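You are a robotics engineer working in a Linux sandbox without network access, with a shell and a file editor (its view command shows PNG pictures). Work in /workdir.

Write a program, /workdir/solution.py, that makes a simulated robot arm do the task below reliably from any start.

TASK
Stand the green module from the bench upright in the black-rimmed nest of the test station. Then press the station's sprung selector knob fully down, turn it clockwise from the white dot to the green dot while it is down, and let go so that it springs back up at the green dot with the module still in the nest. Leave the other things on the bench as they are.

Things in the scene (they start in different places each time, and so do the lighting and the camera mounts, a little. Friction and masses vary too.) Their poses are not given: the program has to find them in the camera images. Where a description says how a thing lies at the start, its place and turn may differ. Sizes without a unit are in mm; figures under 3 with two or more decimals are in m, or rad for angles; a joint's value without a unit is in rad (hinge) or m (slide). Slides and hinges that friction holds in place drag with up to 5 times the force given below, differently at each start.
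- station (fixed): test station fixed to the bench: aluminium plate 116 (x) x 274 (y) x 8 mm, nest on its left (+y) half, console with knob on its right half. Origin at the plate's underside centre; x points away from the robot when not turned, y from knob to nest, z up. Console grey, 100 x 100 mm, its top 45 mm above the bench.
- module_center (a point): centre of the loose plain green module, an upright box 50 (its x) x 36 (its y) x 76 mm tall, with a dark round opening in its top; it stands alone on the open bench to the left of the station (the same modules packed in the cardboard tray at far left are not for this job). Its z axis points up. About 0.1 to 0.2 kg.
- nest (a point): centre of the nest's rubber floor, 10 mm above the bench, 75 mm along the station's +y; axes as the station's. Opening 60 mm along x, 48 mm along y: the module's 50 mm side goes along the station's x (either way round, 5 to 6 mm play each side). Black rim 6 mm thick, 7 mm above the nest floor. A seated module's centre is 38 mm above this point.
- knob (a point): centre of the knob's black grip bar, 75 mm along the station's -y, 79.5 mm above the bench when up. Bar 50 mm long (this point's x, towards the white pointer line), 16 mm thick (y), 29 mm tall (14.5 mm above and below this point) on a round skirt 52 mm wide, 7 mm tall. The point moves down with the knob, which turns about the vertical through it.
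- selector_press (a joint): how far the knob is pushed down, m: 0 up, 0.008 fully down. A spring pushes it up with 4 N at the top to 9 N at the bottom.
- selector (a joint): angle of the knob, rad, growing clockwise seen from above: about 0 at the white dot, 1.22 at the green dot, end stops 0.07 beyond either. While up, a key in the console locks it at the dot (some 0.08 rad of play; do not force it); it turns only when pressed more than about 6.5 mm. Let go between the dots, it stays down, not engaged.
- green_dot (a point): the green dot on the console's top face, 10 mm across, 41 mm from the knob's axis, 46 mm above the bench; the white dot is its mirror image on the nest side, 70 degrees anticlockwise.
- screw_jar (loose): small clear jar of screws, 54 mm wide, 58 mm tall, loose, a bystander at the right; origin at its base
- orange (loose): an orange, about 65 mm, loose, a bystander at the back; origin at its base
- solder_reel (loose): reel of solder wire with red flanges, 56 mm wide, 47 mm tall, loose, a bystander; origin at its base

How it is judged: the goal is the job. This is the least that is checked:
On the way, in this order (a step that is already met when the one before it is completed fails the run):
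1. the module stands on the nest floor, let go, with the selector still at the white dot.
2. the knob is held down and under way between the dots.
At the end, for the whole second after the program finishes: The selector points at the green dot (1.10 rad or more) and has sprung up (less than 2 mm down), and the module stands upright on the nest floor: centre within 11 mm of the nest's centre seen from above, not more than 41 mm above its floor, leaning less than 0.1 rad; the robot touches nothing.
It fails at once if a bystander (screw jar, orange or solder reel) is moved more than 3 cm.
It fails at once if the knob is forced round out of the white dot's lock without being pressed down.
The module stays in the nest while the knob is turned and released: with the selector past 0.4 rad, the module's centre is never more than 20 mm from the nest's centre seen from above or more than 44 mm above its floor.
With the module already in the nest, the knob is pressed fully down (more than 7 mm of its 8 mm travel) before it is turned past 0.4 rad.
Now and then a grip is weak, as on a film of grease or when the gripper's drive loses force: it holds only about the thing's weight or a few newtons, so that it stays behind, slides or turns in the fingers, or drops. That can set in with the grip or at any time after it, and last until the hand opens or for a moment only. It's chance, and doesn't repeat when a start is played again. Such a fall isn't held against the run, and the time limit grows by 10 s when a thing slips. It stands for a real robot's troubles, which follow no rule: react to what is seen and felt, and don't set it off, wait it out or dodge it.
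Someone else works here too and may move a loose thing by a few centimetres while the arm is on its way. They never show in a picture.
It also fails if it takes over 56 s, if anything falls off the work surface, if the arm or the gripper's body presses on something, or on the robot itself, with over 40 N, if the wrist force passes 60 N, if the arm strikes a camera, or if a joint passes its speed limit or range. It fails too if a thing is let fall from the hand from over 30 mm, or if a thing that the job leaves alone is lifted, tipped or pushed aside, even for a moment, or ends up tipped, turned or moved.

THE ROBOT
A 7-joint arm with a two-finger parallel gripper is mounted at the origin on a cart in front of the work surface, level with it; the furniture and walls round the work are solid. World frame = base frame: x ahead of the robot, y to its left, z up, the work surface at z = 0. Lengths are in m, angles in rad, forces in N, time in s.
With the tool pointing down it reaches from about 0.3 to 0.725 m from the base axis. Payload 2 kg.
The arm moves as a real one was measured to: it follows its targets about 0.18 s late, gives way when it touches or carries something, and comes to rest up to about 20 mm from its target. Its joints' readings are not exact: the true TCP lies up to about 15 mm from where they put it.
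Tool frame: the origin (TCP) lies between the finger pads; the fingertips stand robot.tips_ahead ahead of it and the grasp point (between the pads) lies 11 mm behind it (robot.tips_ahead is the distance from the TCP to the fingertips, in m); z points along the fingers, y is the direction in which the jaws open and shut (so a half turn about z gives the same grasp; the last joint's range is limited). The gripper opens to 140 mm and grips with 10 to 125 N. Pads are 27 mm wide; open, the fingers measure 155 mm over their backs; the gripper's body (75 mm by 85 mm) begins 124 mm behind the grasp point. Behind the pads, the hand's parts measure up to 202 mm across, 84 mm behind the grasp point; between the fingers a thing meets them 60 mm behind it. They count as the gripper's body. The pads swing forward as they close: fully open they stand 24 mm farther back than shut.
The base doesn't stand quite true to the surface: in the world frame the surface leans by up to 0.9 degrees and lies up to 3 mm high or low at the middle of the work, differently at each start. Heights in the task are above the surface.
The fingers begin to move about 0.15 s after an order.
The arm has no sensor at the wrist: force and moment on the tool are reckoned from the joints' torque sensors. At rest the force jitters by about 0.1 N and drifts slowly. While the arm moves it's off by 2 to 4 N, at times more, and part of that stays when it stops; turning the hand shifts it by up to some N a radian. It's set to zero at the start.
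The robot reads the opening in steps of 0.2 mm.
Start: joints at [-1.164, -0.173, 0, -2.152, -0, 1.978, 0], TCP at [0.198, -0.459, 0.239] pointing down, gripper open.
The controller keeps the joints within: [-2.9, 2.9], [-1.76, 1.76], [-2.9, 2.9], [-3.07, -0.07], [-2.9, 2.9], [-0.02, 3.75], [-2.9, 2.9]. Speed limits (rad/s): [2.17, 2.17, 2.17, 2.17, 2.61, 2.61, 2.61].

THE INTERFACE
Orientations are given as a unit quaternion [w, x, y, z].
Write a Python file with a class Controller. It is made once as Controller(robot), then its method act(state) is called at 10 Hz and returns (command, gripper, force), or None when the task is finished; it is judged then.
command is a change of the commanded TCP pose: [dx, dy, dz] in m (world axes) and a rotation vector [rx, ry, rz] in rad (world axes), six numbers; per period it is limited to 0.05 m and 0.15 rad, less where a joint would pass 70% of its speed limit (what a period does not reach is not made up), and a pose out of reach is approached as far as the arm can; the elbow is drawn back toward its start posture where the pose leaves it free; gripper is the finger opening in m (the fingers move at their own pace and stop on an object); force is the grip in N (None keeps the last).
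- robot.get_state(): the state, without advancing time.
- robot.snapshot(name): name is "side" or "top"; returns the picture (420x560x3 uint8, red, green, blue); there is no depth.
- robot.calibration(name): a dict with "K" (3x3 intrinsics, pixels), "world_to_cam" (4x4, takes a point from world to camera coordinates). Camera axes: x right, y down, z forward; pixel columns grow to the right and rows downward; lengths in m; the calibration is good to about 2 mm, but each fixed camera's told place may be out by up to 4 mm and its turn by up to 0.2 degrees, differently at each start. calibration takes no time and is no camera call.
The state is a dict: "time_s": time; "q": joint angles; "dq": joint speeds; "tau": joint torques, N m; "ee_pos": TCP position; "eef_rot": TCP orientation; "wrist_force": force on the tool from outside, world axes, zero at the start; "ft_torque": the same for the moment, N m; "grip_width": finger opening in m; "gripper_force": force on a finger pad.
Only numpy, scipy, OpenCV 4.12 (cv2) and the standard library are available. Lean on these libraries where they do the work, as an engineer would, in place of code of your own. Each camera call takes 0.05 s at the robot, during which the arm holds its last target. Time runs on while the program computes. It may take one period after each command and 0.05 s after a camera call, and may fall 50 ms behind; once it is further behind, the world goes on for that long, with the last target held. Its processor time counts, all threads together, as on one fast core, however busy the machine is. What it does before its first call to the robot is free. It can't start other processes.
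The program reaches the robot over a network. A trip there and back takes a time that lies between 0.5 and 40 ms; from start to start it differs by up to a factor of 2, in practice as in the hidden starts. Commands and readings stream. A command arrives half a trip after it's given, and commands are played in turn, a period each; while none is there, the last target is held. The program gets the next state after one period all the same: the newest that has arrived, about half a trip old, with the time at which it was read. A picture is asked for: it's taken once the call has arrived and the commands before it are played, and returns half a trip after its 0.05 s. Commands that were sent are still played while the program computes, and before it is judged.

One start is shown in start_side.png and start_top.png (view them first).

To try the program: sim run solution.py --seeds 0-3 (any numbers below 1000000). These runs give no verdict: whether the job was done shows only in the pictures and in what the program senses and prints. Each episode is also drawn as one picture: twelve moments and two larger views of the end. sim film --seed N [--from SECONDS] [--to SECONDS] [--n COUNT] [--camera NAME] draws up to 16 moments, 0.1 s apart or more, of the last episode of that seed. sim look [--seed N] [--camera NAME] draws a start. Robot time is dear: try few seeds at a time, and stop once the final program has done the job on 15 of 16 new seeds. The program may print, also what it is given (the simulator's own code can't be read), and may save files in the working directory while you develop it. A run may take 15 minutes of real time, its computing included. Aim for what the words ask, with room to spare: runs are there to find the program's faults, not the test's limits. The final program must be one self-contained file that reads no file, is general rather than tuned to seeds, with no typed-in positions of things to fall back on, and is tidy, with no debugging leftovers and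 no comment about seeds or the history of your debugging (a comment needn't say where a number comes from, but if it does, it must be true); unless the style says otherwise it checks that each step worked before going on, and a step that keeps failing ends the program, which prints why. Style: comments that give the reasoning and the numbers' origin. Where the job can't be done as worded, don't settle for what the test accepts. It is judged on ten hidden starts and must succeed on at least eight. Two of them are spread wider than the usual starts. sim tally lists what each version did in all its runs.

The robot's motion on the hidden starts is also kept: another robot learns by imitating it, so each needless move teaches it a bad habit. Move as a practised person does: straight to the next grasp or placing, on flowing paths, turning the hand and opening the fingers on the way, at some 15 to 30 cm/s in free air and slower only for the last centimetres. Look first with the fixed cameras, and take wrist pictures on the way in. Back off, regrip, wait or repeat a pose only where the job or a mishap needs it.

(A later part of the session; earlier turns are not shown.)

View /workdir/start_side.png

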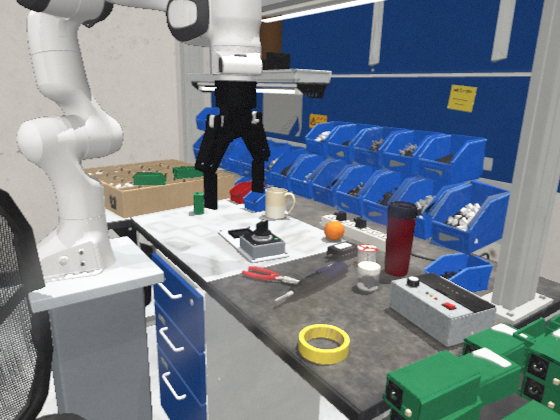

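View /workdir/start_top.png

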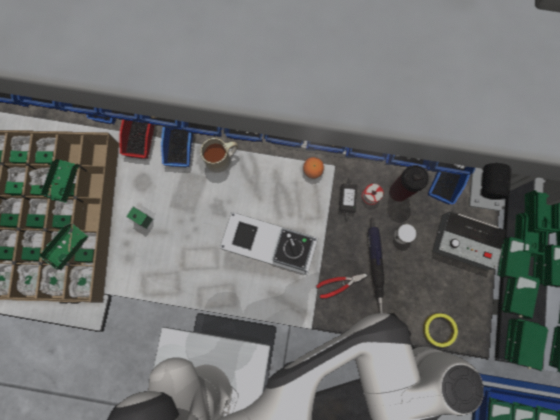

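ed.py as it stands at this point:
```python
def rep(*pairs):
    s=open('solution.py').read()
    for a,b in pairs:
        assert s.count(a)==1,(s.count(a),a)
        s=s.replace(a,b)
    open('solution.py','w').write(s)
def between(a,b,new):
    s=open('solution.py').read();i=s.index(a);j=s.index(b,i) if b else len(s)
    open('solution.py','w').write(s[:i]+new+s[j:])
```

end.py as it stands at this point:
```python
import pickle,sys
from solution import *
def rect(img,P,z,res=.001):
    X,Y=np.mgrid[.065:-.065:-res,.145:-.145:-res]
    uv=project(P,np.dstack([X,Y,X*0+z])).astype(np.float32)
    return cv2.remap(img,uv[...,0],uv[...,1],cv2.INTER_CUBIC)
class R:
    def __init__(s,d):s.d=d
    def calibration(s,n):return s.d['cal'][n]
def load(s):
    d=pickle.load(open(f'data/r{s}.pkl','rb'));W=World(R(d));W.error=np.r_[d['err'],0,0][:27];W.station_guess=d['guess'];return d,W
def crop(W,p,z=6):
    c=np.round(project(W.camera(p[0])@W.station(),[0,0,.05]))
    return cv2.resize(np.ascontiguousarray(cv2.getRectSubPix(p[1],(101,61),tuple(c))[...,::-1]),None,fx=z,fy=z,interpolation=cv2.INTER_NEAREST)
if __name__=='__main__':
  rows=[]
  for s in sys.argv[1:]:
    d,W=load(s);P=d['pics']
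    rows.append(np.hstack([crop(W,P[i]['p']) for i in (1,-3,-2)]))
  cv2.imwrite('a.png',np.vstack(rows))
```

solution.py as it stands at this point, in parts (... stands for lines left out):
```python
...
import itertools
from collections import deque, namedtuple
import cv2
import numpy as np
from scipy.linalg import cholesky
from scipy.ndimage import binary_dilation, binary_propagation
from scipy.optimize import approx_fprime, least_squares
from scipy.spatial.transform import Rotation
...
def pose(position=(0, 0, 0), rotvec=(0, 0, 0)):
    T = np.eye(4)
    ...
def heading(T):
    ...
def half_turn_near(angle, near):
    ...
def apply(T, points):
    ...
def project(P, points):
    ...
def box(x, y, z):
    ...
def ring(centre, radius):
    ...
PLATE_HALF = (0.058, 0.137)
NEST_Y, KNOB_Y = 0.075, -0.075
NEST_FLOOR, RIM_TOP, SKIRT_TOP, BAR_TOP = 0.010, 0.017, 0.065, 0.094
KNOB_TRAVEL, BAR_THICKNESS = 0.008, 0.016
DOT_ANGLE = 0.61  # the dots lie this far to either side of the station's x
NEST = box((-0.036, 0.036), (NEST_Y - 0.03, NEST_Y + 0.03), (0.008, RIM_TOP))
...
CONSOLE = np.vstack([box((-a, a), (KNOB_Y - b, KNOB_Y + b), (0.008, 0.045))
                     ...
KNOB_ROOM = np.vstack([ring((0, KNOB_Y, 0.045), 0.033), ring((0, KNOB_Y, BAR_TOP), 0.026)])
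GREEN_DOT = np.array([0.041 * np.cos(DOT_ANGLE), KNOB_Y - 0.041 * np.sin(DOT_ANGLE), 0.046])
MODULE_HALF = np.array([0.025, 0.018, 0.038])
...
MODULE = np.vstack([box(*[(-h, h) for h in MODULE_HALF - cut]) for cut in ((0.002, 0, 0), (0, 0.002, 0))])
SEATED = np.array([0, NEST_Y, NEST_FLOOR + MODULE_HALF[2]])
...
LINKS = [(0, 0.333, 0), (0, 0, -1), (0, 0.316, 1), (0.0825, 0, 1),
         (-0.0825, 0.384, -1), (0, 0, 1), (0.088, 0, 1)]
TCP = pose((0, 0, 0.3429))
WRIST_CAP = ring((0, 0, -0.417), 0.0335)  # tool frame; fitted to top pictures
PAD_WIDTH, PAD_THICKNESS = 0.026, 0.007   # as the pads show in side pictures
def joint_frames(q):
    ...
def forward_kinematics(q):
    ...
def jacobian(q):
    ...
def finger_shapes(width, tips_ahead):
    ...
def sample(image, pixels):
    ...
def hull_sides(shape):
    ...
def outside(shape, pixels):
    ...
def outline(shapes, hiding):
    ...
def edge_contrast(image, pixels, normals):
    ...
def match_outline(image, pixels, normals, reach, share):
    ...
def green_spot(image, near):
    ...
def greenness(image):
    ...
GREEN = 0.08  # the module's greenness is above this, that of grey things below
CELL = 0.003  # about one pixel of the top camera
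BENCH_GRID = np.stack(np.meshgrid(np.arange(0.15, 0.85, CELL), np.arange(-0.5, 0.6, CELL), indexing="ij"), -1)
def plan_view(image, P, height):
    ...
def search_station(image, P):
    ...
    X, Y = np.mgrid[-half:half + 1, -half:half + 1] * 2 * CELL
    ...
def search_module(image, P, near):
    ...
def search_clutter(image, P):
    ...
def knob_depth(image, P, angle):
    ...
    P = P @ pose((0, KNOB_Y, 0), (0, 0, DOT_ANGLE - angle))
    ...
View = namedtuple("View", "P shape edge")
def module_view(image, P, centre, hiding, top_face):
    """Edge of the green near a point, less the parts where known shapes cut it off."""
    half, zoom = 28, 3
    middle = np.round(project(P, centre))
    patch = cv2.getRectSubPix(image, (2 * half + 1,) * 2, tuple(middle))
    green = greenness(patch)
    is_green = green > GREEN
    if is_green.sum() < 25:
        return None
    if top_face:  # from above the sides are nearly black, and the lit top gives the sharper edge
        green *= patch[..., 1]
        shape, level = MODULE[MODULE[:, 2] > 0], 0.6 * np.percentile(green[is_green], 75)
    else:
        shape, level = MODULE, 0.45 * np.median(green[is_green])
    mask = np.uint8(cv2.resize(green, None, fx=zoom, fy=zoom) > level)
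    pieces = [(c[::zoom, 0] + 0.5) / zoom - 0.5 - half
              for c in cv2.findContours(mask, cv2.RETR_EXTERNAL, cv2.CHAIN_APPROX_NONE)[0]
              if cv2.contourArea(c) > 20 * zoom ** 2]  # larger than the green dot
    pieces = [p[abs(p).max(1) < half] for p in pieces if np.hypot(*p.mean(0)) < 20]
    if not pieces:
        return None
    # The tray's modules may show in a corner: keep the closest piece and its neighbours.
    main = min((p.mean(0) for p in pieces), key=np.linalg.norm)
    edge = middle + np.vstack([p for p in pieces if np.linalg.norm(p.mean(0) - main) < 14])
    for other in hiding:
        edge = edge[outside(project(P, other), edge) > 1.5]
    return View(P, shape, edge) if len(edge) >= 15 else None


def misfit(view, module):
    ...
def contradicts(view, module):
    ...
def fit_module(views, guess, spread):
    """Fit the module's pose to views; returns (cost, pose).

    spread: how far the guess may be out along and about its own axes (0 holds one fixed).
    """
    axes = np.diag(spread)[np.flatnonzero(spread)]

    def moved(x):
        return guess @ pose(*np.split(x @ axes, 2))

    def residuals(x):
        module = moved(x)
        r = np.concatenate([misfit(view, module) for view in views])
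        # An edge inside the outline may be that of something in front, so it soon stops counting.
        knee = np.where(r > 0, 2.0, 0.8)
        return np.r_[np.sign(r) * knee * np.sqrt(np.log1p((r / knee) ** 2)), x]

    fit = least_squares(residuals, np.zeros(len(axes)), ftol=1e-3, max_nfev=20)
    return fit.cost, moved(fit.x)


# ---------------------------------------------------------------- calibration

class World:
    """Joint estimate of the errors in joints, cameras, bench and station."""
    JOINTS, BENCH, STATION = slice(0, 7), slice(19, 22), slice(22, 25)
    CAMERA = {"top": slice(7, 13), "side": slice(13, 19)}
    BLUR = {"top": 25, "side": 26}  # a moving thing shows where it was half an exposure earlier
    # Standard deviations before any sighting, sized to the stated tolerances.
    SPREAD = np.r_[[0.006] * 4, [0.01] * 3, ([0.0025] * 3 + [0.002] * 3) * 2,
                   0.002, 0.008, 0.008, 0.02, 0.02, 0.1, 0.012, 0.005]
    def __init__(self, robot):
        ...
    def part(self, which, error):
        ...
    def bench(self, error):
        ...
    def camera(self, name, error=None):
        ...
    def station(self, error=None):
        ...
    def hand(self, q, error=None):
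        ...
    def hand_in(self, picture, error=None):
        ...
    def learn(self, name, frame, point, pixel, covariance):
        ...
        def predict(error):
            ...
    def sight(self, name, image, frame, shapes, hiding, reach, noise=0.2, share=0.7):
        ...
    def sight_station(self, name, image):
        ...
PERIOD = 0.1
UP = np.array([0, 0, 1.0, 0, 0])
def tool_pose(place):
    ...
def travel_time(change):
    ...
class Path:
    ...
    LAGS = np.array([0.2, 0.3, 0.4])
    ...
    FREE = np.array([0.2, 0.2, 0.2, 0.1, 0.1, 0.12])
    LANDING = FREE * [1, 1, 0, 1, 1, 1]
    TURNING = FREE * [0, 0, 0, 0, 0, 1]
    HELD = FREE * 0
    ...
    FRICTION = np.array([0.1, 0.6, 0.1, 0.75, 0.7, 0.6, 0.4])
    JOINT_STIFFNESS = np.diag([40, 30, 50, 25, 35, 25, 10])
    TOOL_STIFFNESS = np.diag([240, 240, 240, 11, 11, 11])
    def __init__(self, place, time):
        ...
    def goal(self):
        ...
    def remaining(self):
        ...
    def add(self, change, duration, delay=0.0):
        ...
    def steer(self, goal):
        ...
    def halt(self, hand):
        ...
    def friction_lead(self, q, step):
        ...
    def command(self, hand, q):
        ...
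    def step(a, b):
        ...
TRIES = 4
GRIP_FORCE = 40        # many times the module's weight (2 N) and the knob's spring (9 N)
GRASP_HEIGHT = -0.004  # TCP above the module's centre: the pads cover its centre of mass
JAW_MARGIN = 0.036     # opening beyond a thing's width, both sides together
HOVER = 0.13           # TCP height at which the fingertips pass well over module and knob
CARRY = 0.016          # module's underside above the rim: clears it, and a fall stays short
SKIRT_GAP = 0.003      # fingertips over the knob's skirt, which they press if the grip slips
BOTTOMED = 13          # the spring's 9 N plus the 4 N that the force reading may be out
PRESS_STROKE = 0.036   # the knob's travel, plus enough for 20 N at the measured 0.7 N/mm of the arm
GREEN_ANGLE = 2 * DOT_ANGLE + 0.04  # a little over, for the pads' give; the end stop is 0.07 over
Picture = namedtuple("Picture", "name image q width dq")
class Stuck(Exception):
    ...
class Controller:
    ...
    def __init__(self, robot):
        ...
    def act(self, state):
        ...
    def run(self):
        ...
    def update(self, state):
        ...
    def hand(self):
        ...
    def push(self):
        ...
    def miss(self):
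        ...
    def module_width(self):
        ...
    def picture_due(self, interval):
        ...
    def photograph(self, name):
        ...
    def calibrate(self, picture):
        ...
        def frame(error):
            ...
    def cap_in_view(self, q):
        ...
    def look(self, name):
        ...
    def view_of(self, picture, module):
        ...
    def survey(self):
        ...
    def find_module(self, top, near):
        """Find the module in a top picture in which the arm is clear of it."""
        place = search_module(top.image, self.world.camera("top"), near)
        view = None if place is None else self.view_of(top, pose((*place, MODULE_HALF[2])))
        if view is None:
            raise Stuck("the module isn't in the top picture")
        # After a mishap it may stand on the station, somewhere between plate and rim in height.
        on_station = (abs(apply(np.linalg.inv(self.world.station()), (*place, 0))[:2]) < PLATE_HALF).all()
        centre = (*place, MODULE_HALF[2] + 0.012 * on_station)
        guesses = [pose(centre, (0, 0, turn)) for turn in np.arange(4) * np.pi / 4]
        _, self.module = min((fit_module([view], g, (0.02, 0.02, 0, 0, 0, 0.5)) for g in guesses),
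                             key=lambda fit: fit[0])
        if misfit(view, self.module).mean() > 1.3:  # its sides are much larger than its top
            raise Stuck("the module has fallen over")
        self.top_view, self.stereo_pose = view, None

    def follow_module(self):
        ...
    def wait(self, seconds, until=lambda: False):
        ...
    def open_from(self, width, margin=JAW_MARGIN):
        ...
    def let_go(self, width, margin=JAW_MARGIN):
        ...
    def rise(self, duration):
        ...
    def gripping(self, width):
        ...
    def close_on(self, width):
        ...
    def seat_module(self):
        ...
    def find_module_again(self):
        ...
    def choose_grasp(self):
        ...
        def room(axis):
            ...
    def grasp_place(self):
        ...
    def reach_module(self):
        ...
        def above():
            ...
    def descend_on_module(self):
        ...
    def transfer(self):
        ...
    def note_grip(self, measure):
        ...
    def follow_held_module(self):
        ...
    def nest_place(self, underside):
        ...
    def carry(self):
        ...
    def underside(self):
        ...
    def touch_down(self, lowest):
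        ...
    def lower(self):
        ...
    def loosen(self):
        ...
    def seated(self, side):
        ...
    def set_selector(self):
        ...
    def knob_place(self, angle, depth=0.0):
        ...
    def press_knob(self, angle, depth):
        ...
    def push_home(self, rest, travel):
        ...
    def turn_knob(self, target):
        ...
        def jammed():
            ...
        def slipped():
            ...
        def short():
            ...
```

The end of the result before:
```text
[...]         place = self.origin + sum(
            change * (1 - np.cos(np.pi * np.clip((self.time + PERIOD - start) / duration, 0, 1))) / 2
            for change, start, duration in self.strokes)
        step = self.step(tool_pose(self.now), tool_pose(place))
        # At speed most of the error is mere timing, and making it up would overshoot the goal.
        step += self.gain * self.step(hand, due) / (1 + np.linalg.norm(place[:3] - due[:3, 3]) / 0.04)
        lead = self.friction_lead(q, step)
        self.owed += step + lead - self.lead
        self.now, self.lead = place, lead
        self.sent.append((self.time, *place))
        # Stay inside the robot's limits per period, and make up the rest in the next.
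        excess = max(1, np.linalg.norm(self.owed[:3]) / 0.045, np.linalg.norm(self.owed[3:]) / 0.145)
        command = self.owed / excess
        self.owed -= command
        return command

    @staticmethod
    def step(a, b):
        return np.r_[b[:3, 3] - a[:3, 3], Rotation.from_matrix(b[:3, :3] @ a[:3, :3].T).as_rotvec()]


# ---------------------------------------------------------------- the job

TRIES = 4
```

```bash
cd /workdir; python3 - <<'E'
from ed import *
between('        _, self.module = min((fit_module([view], g','        self.top_view, self.stereo_pose = view','''        for shape in (view.shape, MODULE):  # low light can make the sides as bright as the top
            view = view._replace(shape=shape)
            fits = [fit_module([view], guess, (0.02, 0.02, 0, 0, 0, 0.5)) for guess in guesses]
            _, self.module = min(fits, key=lambda fit: fit[0])
            if not contradicts(view, self.module):
                break
        if misfit(view, self.module).mean() > 1:
            raise Stuck("the module doesn't stand upright")
''')
rep(('are nearly black, and the lit top gives the sharper edge','are mostly dark, and the lit top gives the sharper edge'),
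('''    SPREAD = np.r_[[0.006] * 4, [0.01] * 3, ([0.0025] * 3 + [0.002] * 3) * 2,
                   0.002, 0.008, 0.008, 0.02, 0.02, 0.1, 0.012, 0.005]''','''    SPREAD = np.r_[[0.006] * 4, [0.01] * 3,           # joint offsets
                   ([0.0025] * 3 + [0.002] * 3) * 2,  # each camera's place and turn
                   0.002, 0.008, 0.008,               # the bench's height and lean
                   0.02, 0.02, 0.1,                   # the station's x, y and yaw: next to unknown
                   0.012, 0.005]                      # blur, which shows mainly in top pictures'''))
E
python3 - <<'E'
from end import *
import solution as S
R.tips_ahead=.008;mv=S.module_view
for s in [*range(20),*range(100,108)]:
    d,W=load(s);c=Controller(R(d));c.world=W;p=Picture(*(d['pics'][0]['p']+(np.zeros(7),))[:5]);n=apply(W.station(),SEATED)[:2]
    S.module_view=mv;c.find_module(p,n);a=c.module;full=c.top_view.shape is MODULE
    S.module_view=lambda *x,top_face:mv(*x,False)._replace(shape=MODULE[MODULE[:,2]>0]);c.find_module(p,n);b=c.module
    print(s,full,c.top_view.shape is MODULE,((b-a)[:2,3]*1e3).round(),round(np.degrees(half_turn_near(heading(b)-heading(a),0))),end=' | ')
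E
echo; sim run solution.py --seeds 200-215 | grep -v printed: | sed 's/(forces smoothed.*limit)//'
```

```text
0 False True [2. 3.] 0 | 1 False True [1. 2.] -1 | 2 False True [2. 2.] 3 | 3 False True [3. 5.] -4 | 4 False True [3. 7.] 4 | 5 False True [2. 3.] 1 | 6 False True [3. 8.] 6 | 7 False True [1. 4.] 8 | 8 False True [1. 2.] 0 | 9 False True [1. 2.] -2 | 10 False True [2. 4.] -2 | 11 False True [3. 6.] -6 | 12 False True [1. 3.] 6 | 13 False True [1. 4.] -7 | 14 False True [3. 2.] 0 | 15 False False [-1. -1.] 0 | 16 False True [1. 3.] 2 | 17 False True [5. 9.] 10 | 18 False True [4. 6.] 2 | 19 False True [3. 6.] -3 | 100 False False [-1. -1.] 0 | 101 False True [2. 4.] 5 | 102 False True [2. 4.] 6 | 103 False False [-2. -2.] -1 | 104 False True [0. 4.] 3 | 105 False True [2. 3.] 1 | 106 False True [2. 2.] 1 | 107 False True [1. 4.] 6 | 
seed 200: ran (16.7 s, 0.23 s of it while the program computed)
  peaks : {'wrist_N': 21.7, 'joint_speed': 0.5}
    Done: the module is in the nest and the selector is up at the green dot.
seed 201: ran (17.25 s, 0.22 s of it while the program computed)
  peaks : {'wrist_N': 19.2, 'joint_speed': 0.49}
    Done: the module is in the nest and the selector is up at the green dot.
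seed 202: ran (17.03 s, 0.22 s of it while the program computed)
  peaks : {'wrist_N': 17.78, 'joint_speed': 0.48}
    Done: the module is in the nest and the selector is up at the green dot.
seed 203: ran (18.53 s, 0.21 s of it while the program computed)
  peaks : {'wrist_N': 21.46, 'joint_speed': 0.5}; upsets: ['module was moved 23 mm at 3.6 s']
    The module has been moved; following it.
    Done: the module is in the nest and the selector is up at the green dot.
seed 204: ran (15.97 s, 0.23 s of it while the program computed)
  peaks : {'wrist_N': 17.8, 'joint_speed': 0.49}
    Done: the module is in the nest and the selector is up at the green dot.
seed 205: ran (19.88 s, 0.26 s of it while the program computed)
  peaks : {'wrist_N': 18.86, 'joint_speed': 0.56}; upsets: ['module was moved 21 mm at 3.5 s']
    The module has been moved; following it.
    Done: the module is in the nest and the selector is up at the green dot.
seed 206: ran (17.46 s, 0.23 s of it while the program computed)
  peaks : {'wrist_N': 18.38, 'joint_speed': 0.49}; upsets: ['module was moved 22 mm at 3.2 s']
    The module has been moved; following it.
    Done: the module is in the nest and the selector is up at the green dot.
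seed 207: ran (16.57 s, 0.25 s of it while the program computed)
  peaks : {'wrist_N': 19.68, 'joint_speed': 0.49}; upsets: ['module was moved 16 mm at 2.6 s']
    The module has been moved; following it.
    Done: the module is in the nest and the selector is up at the green dot.
seed 208: ran (16.72 s, 0.23 s of it while the program computed)
  peaks : {'wrist_N': 19.72, 'joint_speed': 0.5}
    Done: the module is in the nest and the selector is up at the green dot.
seed 209: ran (18.03 s, 0.24 s of it while the program computed)
  peaks : {'wrist_N': 21.83, 'joint_speed': 0.55}
    Done: the module is in the nest and the selector is up at the green dot.
seed 210: ran (17.12 s, 0.24 s of it while the program computed)
  peaks : {'wrist_N': 20.06, 'joint_speed': 0.48}; upsets: ['module was moved 23 mm at 3.2 s']
    The module has been moved; following it.
    Done: the module is in the nest and the selector is up at the green dot.
seed 211: ran (17.32 s, 0.24 s of it while the program computed)
  peaks : {'wrist_N': 21.28, 'joint_speed': 0.5}; upsets: ['module was moved 22 mm at 3.0 s']
    The module has been moved; following it.
    Done: the module is in the nest and the selector is up at the green dot.
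seed 212: ran (17.12 s, 0.21 s of it while the program computed)
  peaks : {'wrist_N': 19.23, 'joint_speed': 0.61}
    Done: the module is in the nest and the selector is up at the green dot.
seed 213: ran (18.07 s, 0.22 s of it while the program computed)
  peaks : {'wrist_N': 19.18, 'joint_speed': 0.55}
    Done: the module is in the nest and the selector is up at the green dot.
seed 214: ran (17.66 s, 0.22 s of it while the program computed)
  peaks : {'wrist_N': 19.15, 'joint_speed': 0.48}; upsets: ['module was moved 24 mm at 3.3 s']
    The module has been moved; following it.
    Done: the module is in the nest and the selector is up at the green dot.
seed 215: ran (17.77 s, 0.22 s of it while the program computed)
  peaks : {'wrist_N': 20.81, 'joint_speed': 0.5}; upsets: ['module was moved 25 mm at 3.0 s']
    The module has been moved; following it.
    Done: the module is in the nest and the selector is up at the green dot.
seed 200 drawn, picture: /workdir/pics/film_68_200.png
seed 201 drawn, picture: /workdir/pics/film_68_201.png
seed 202 drawn, picture: /workdir/pics/film_68_202.png
seed 203 drawn, picture: /workdir/pics/film_68_203.png
seed 204 drawn, picture: /workdir/pics/film_68_204.png
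seed 205 drawn, picture: /workdir/pics/film_68_205.png
seed 206 drawn, picture: /workdir/pics/film_68_206.png
seed 207 drawn, picture: /workdir/pics/film_68_207.png
seed 208 drawn, picture: /workdir/pics/film_68_208.png
seed 209 drawn, picture: /workdir/pics/film_68_209.png
seed 210 drawn, picture: /workdir/pics/film_68_210.png
seed 211 drawn, picture: /workdir/pics/film_68_211.png
seed 212 drawn, picture: /workdir/pics/film_68_212.png
seed 213 drawn, picture: /workdir/pics/film_68_213.png
seed 214 drawn, picture: /workdir/pics/film_68_214.png
seed 215 drawn, picture: /workdir/pics/film_68_215.png
16 run
```

```bash
cd /workdir; python3 - <<'E'
import cv2,numpy as np
T=[]
for s in range(200,216):
    im=cv2.imread(f'pics/film_68_{s}.png')[860:975,820:970]
    im=cv2.resize(cv2.convertScaleAbs(im,alpha=1.4),None,fx=3.2,fy=3.2,interpolation=cv2.INTER_CUBIC);cv2.putText(im,str(s),(4,20),0,.7,(255,0,255),2);T.append(im)
cv2.imwrite('a.png',np.vstack([np.hstack(T[i:i+4]) for i in range(0,16,4)]))
E
sim tally; grep -nE "seed|pickle|open\(|DBG" solution.py
```

View /workdir/a.png

```text
version 1, probe.py: 2 runs, on seeds 0-1; peak wrist force 0 N, highest fall 0 mm, largest shift of a thing to be left alone 0 mm
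version 2, probe.py: 10 runs, on seeds 2-11; peak wrist force 0 N, highest fall 0 mm, largest shift of a thing to be left alone 0 mm
version 3, exp1.py: 2 runs, on seeds 0-1; peak wrist force 12 N, highest fall 0 mm, largest shift of a thing to be left alone 0 mm
version 4, dev.py: 2 runs, on seeds 0-1; peak wrist force 20 N, highest fall 0 mm, largest shift of a thing to be left alone 0 mm
version 5, dev.py: 4 runs, on seeds 2-5; peak wrist force 20 N, highest fall 0 mm, largest shift of a thing to be left alone 0 mm
version 6, dev.py: 6 runs, on seeds 6-11; peak wrist force 22 N, highest fall 1 mm, largest shift of a thing to be left alone 0 mm
version 7, dev.py: 8 runs, on seeds 12-19; peak wrist force 21 N, highest fall 0 mm, largest shift of a thing to be left alone 0 mm
version 8, dev.py: 8 runs, on seeds 12-19; peak wrist force 28 N, highest fall 14 mm, largest shift of a thing to be left alone 0 mm
version 9, dev.py: 9 runs, on seeds 15,100-107; peak wrist force 22 N, highest fall 0 mm, largest shift of a thing to be left alone 0 mm
version 10, dev.py: 1 runs, on seeds 101; peak wrist force 19 N, highest fall 0 mm, largest shift of a thing to be left alone 0 mm
version 11, solution.py as it stands: 16 runs, on seeds 200-215; peak wrist force 22 N, highest fall 0 mm, largest shift of a thing to be left alone 0 mm
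```

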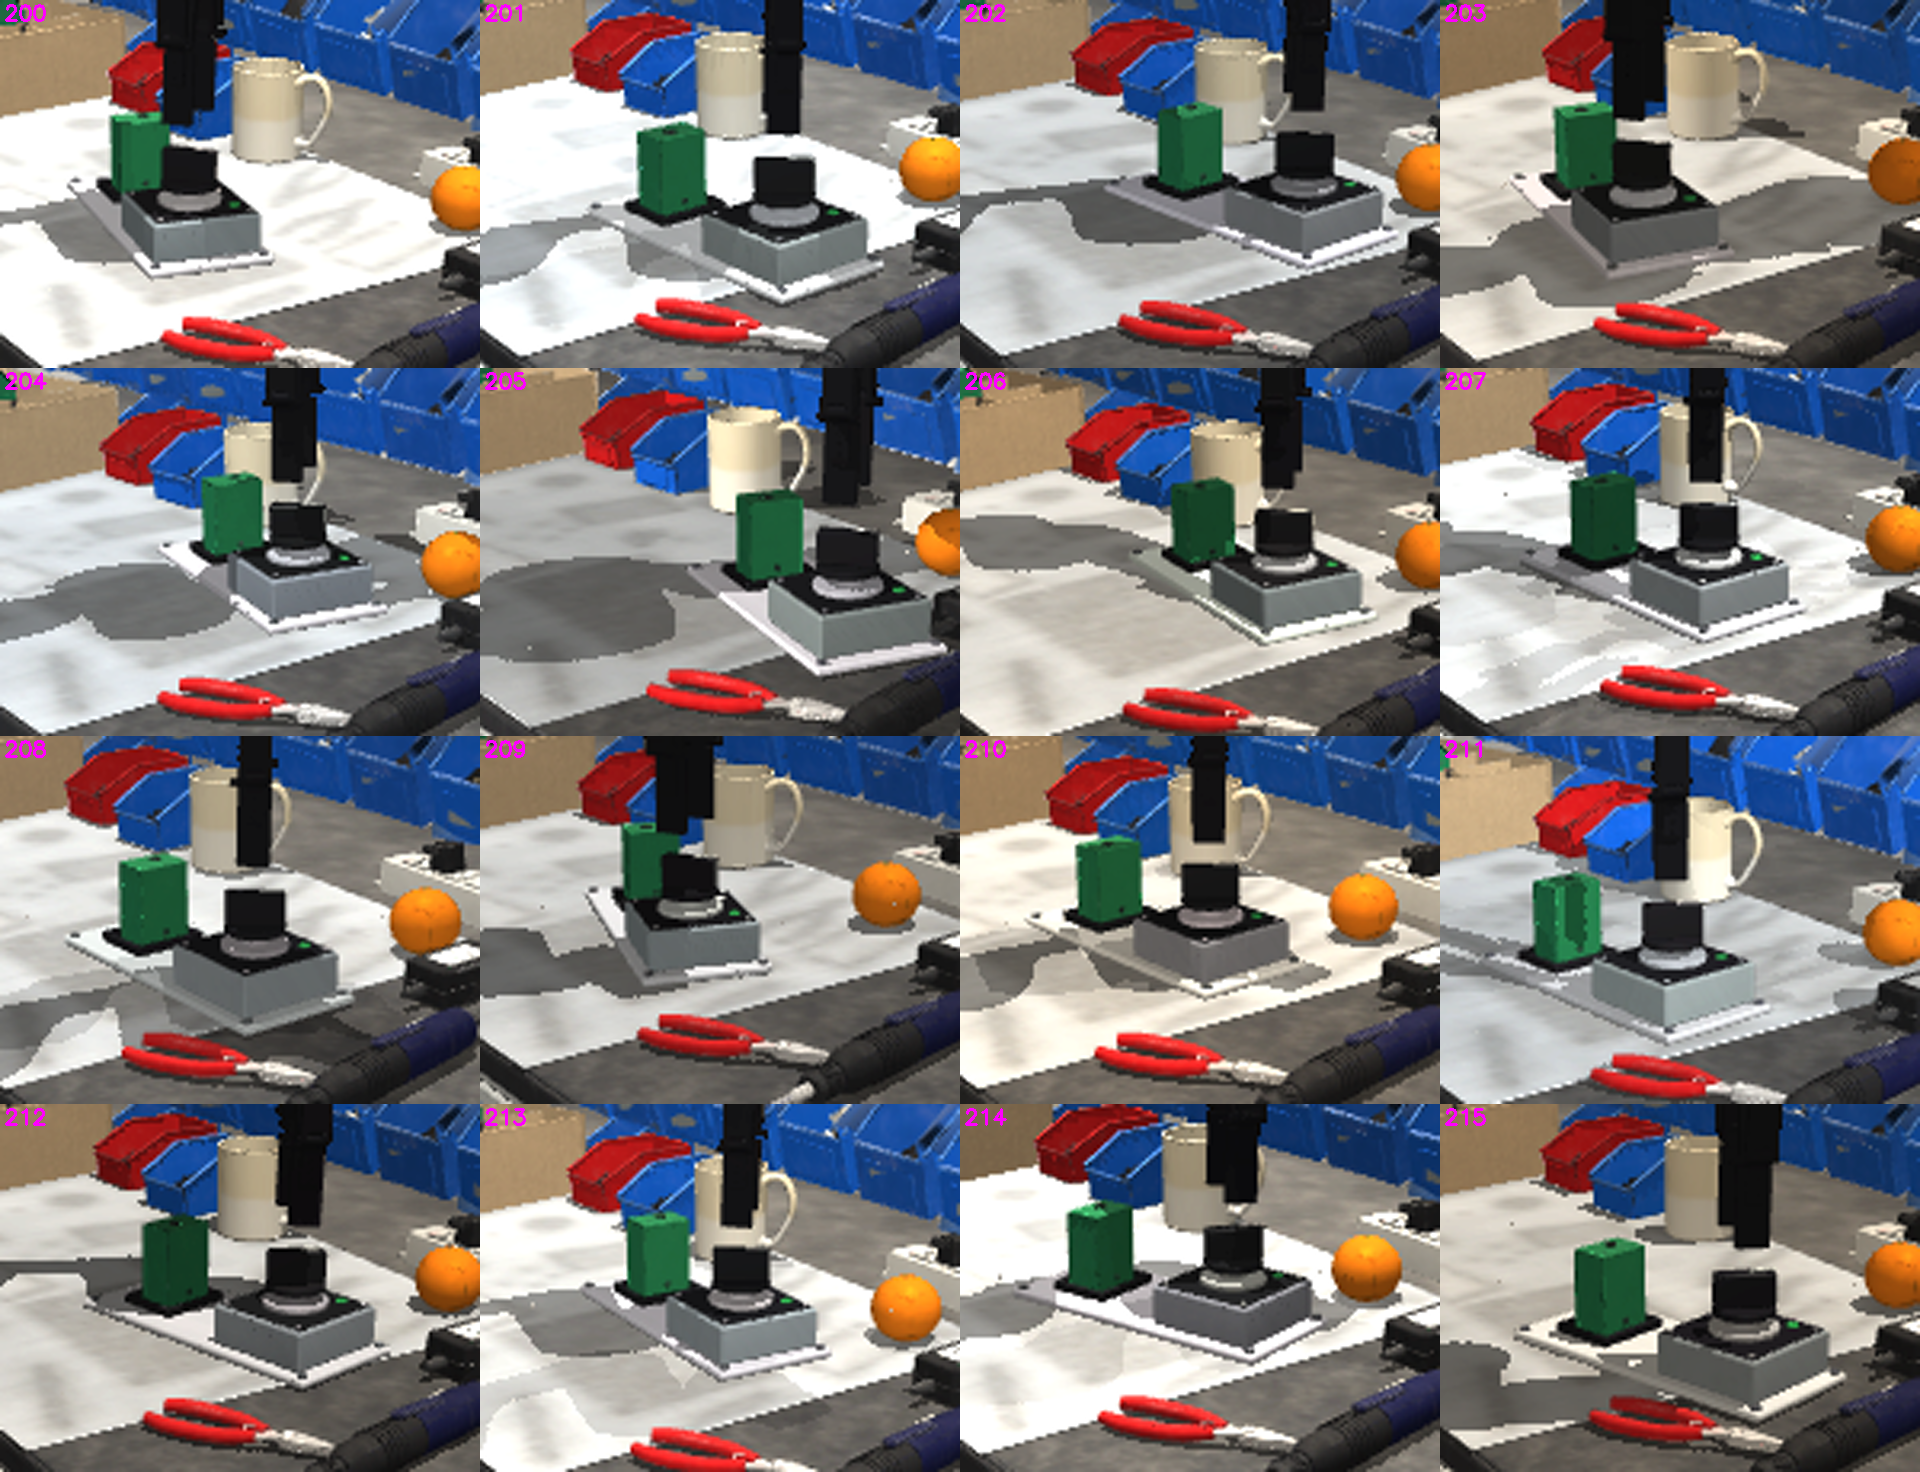

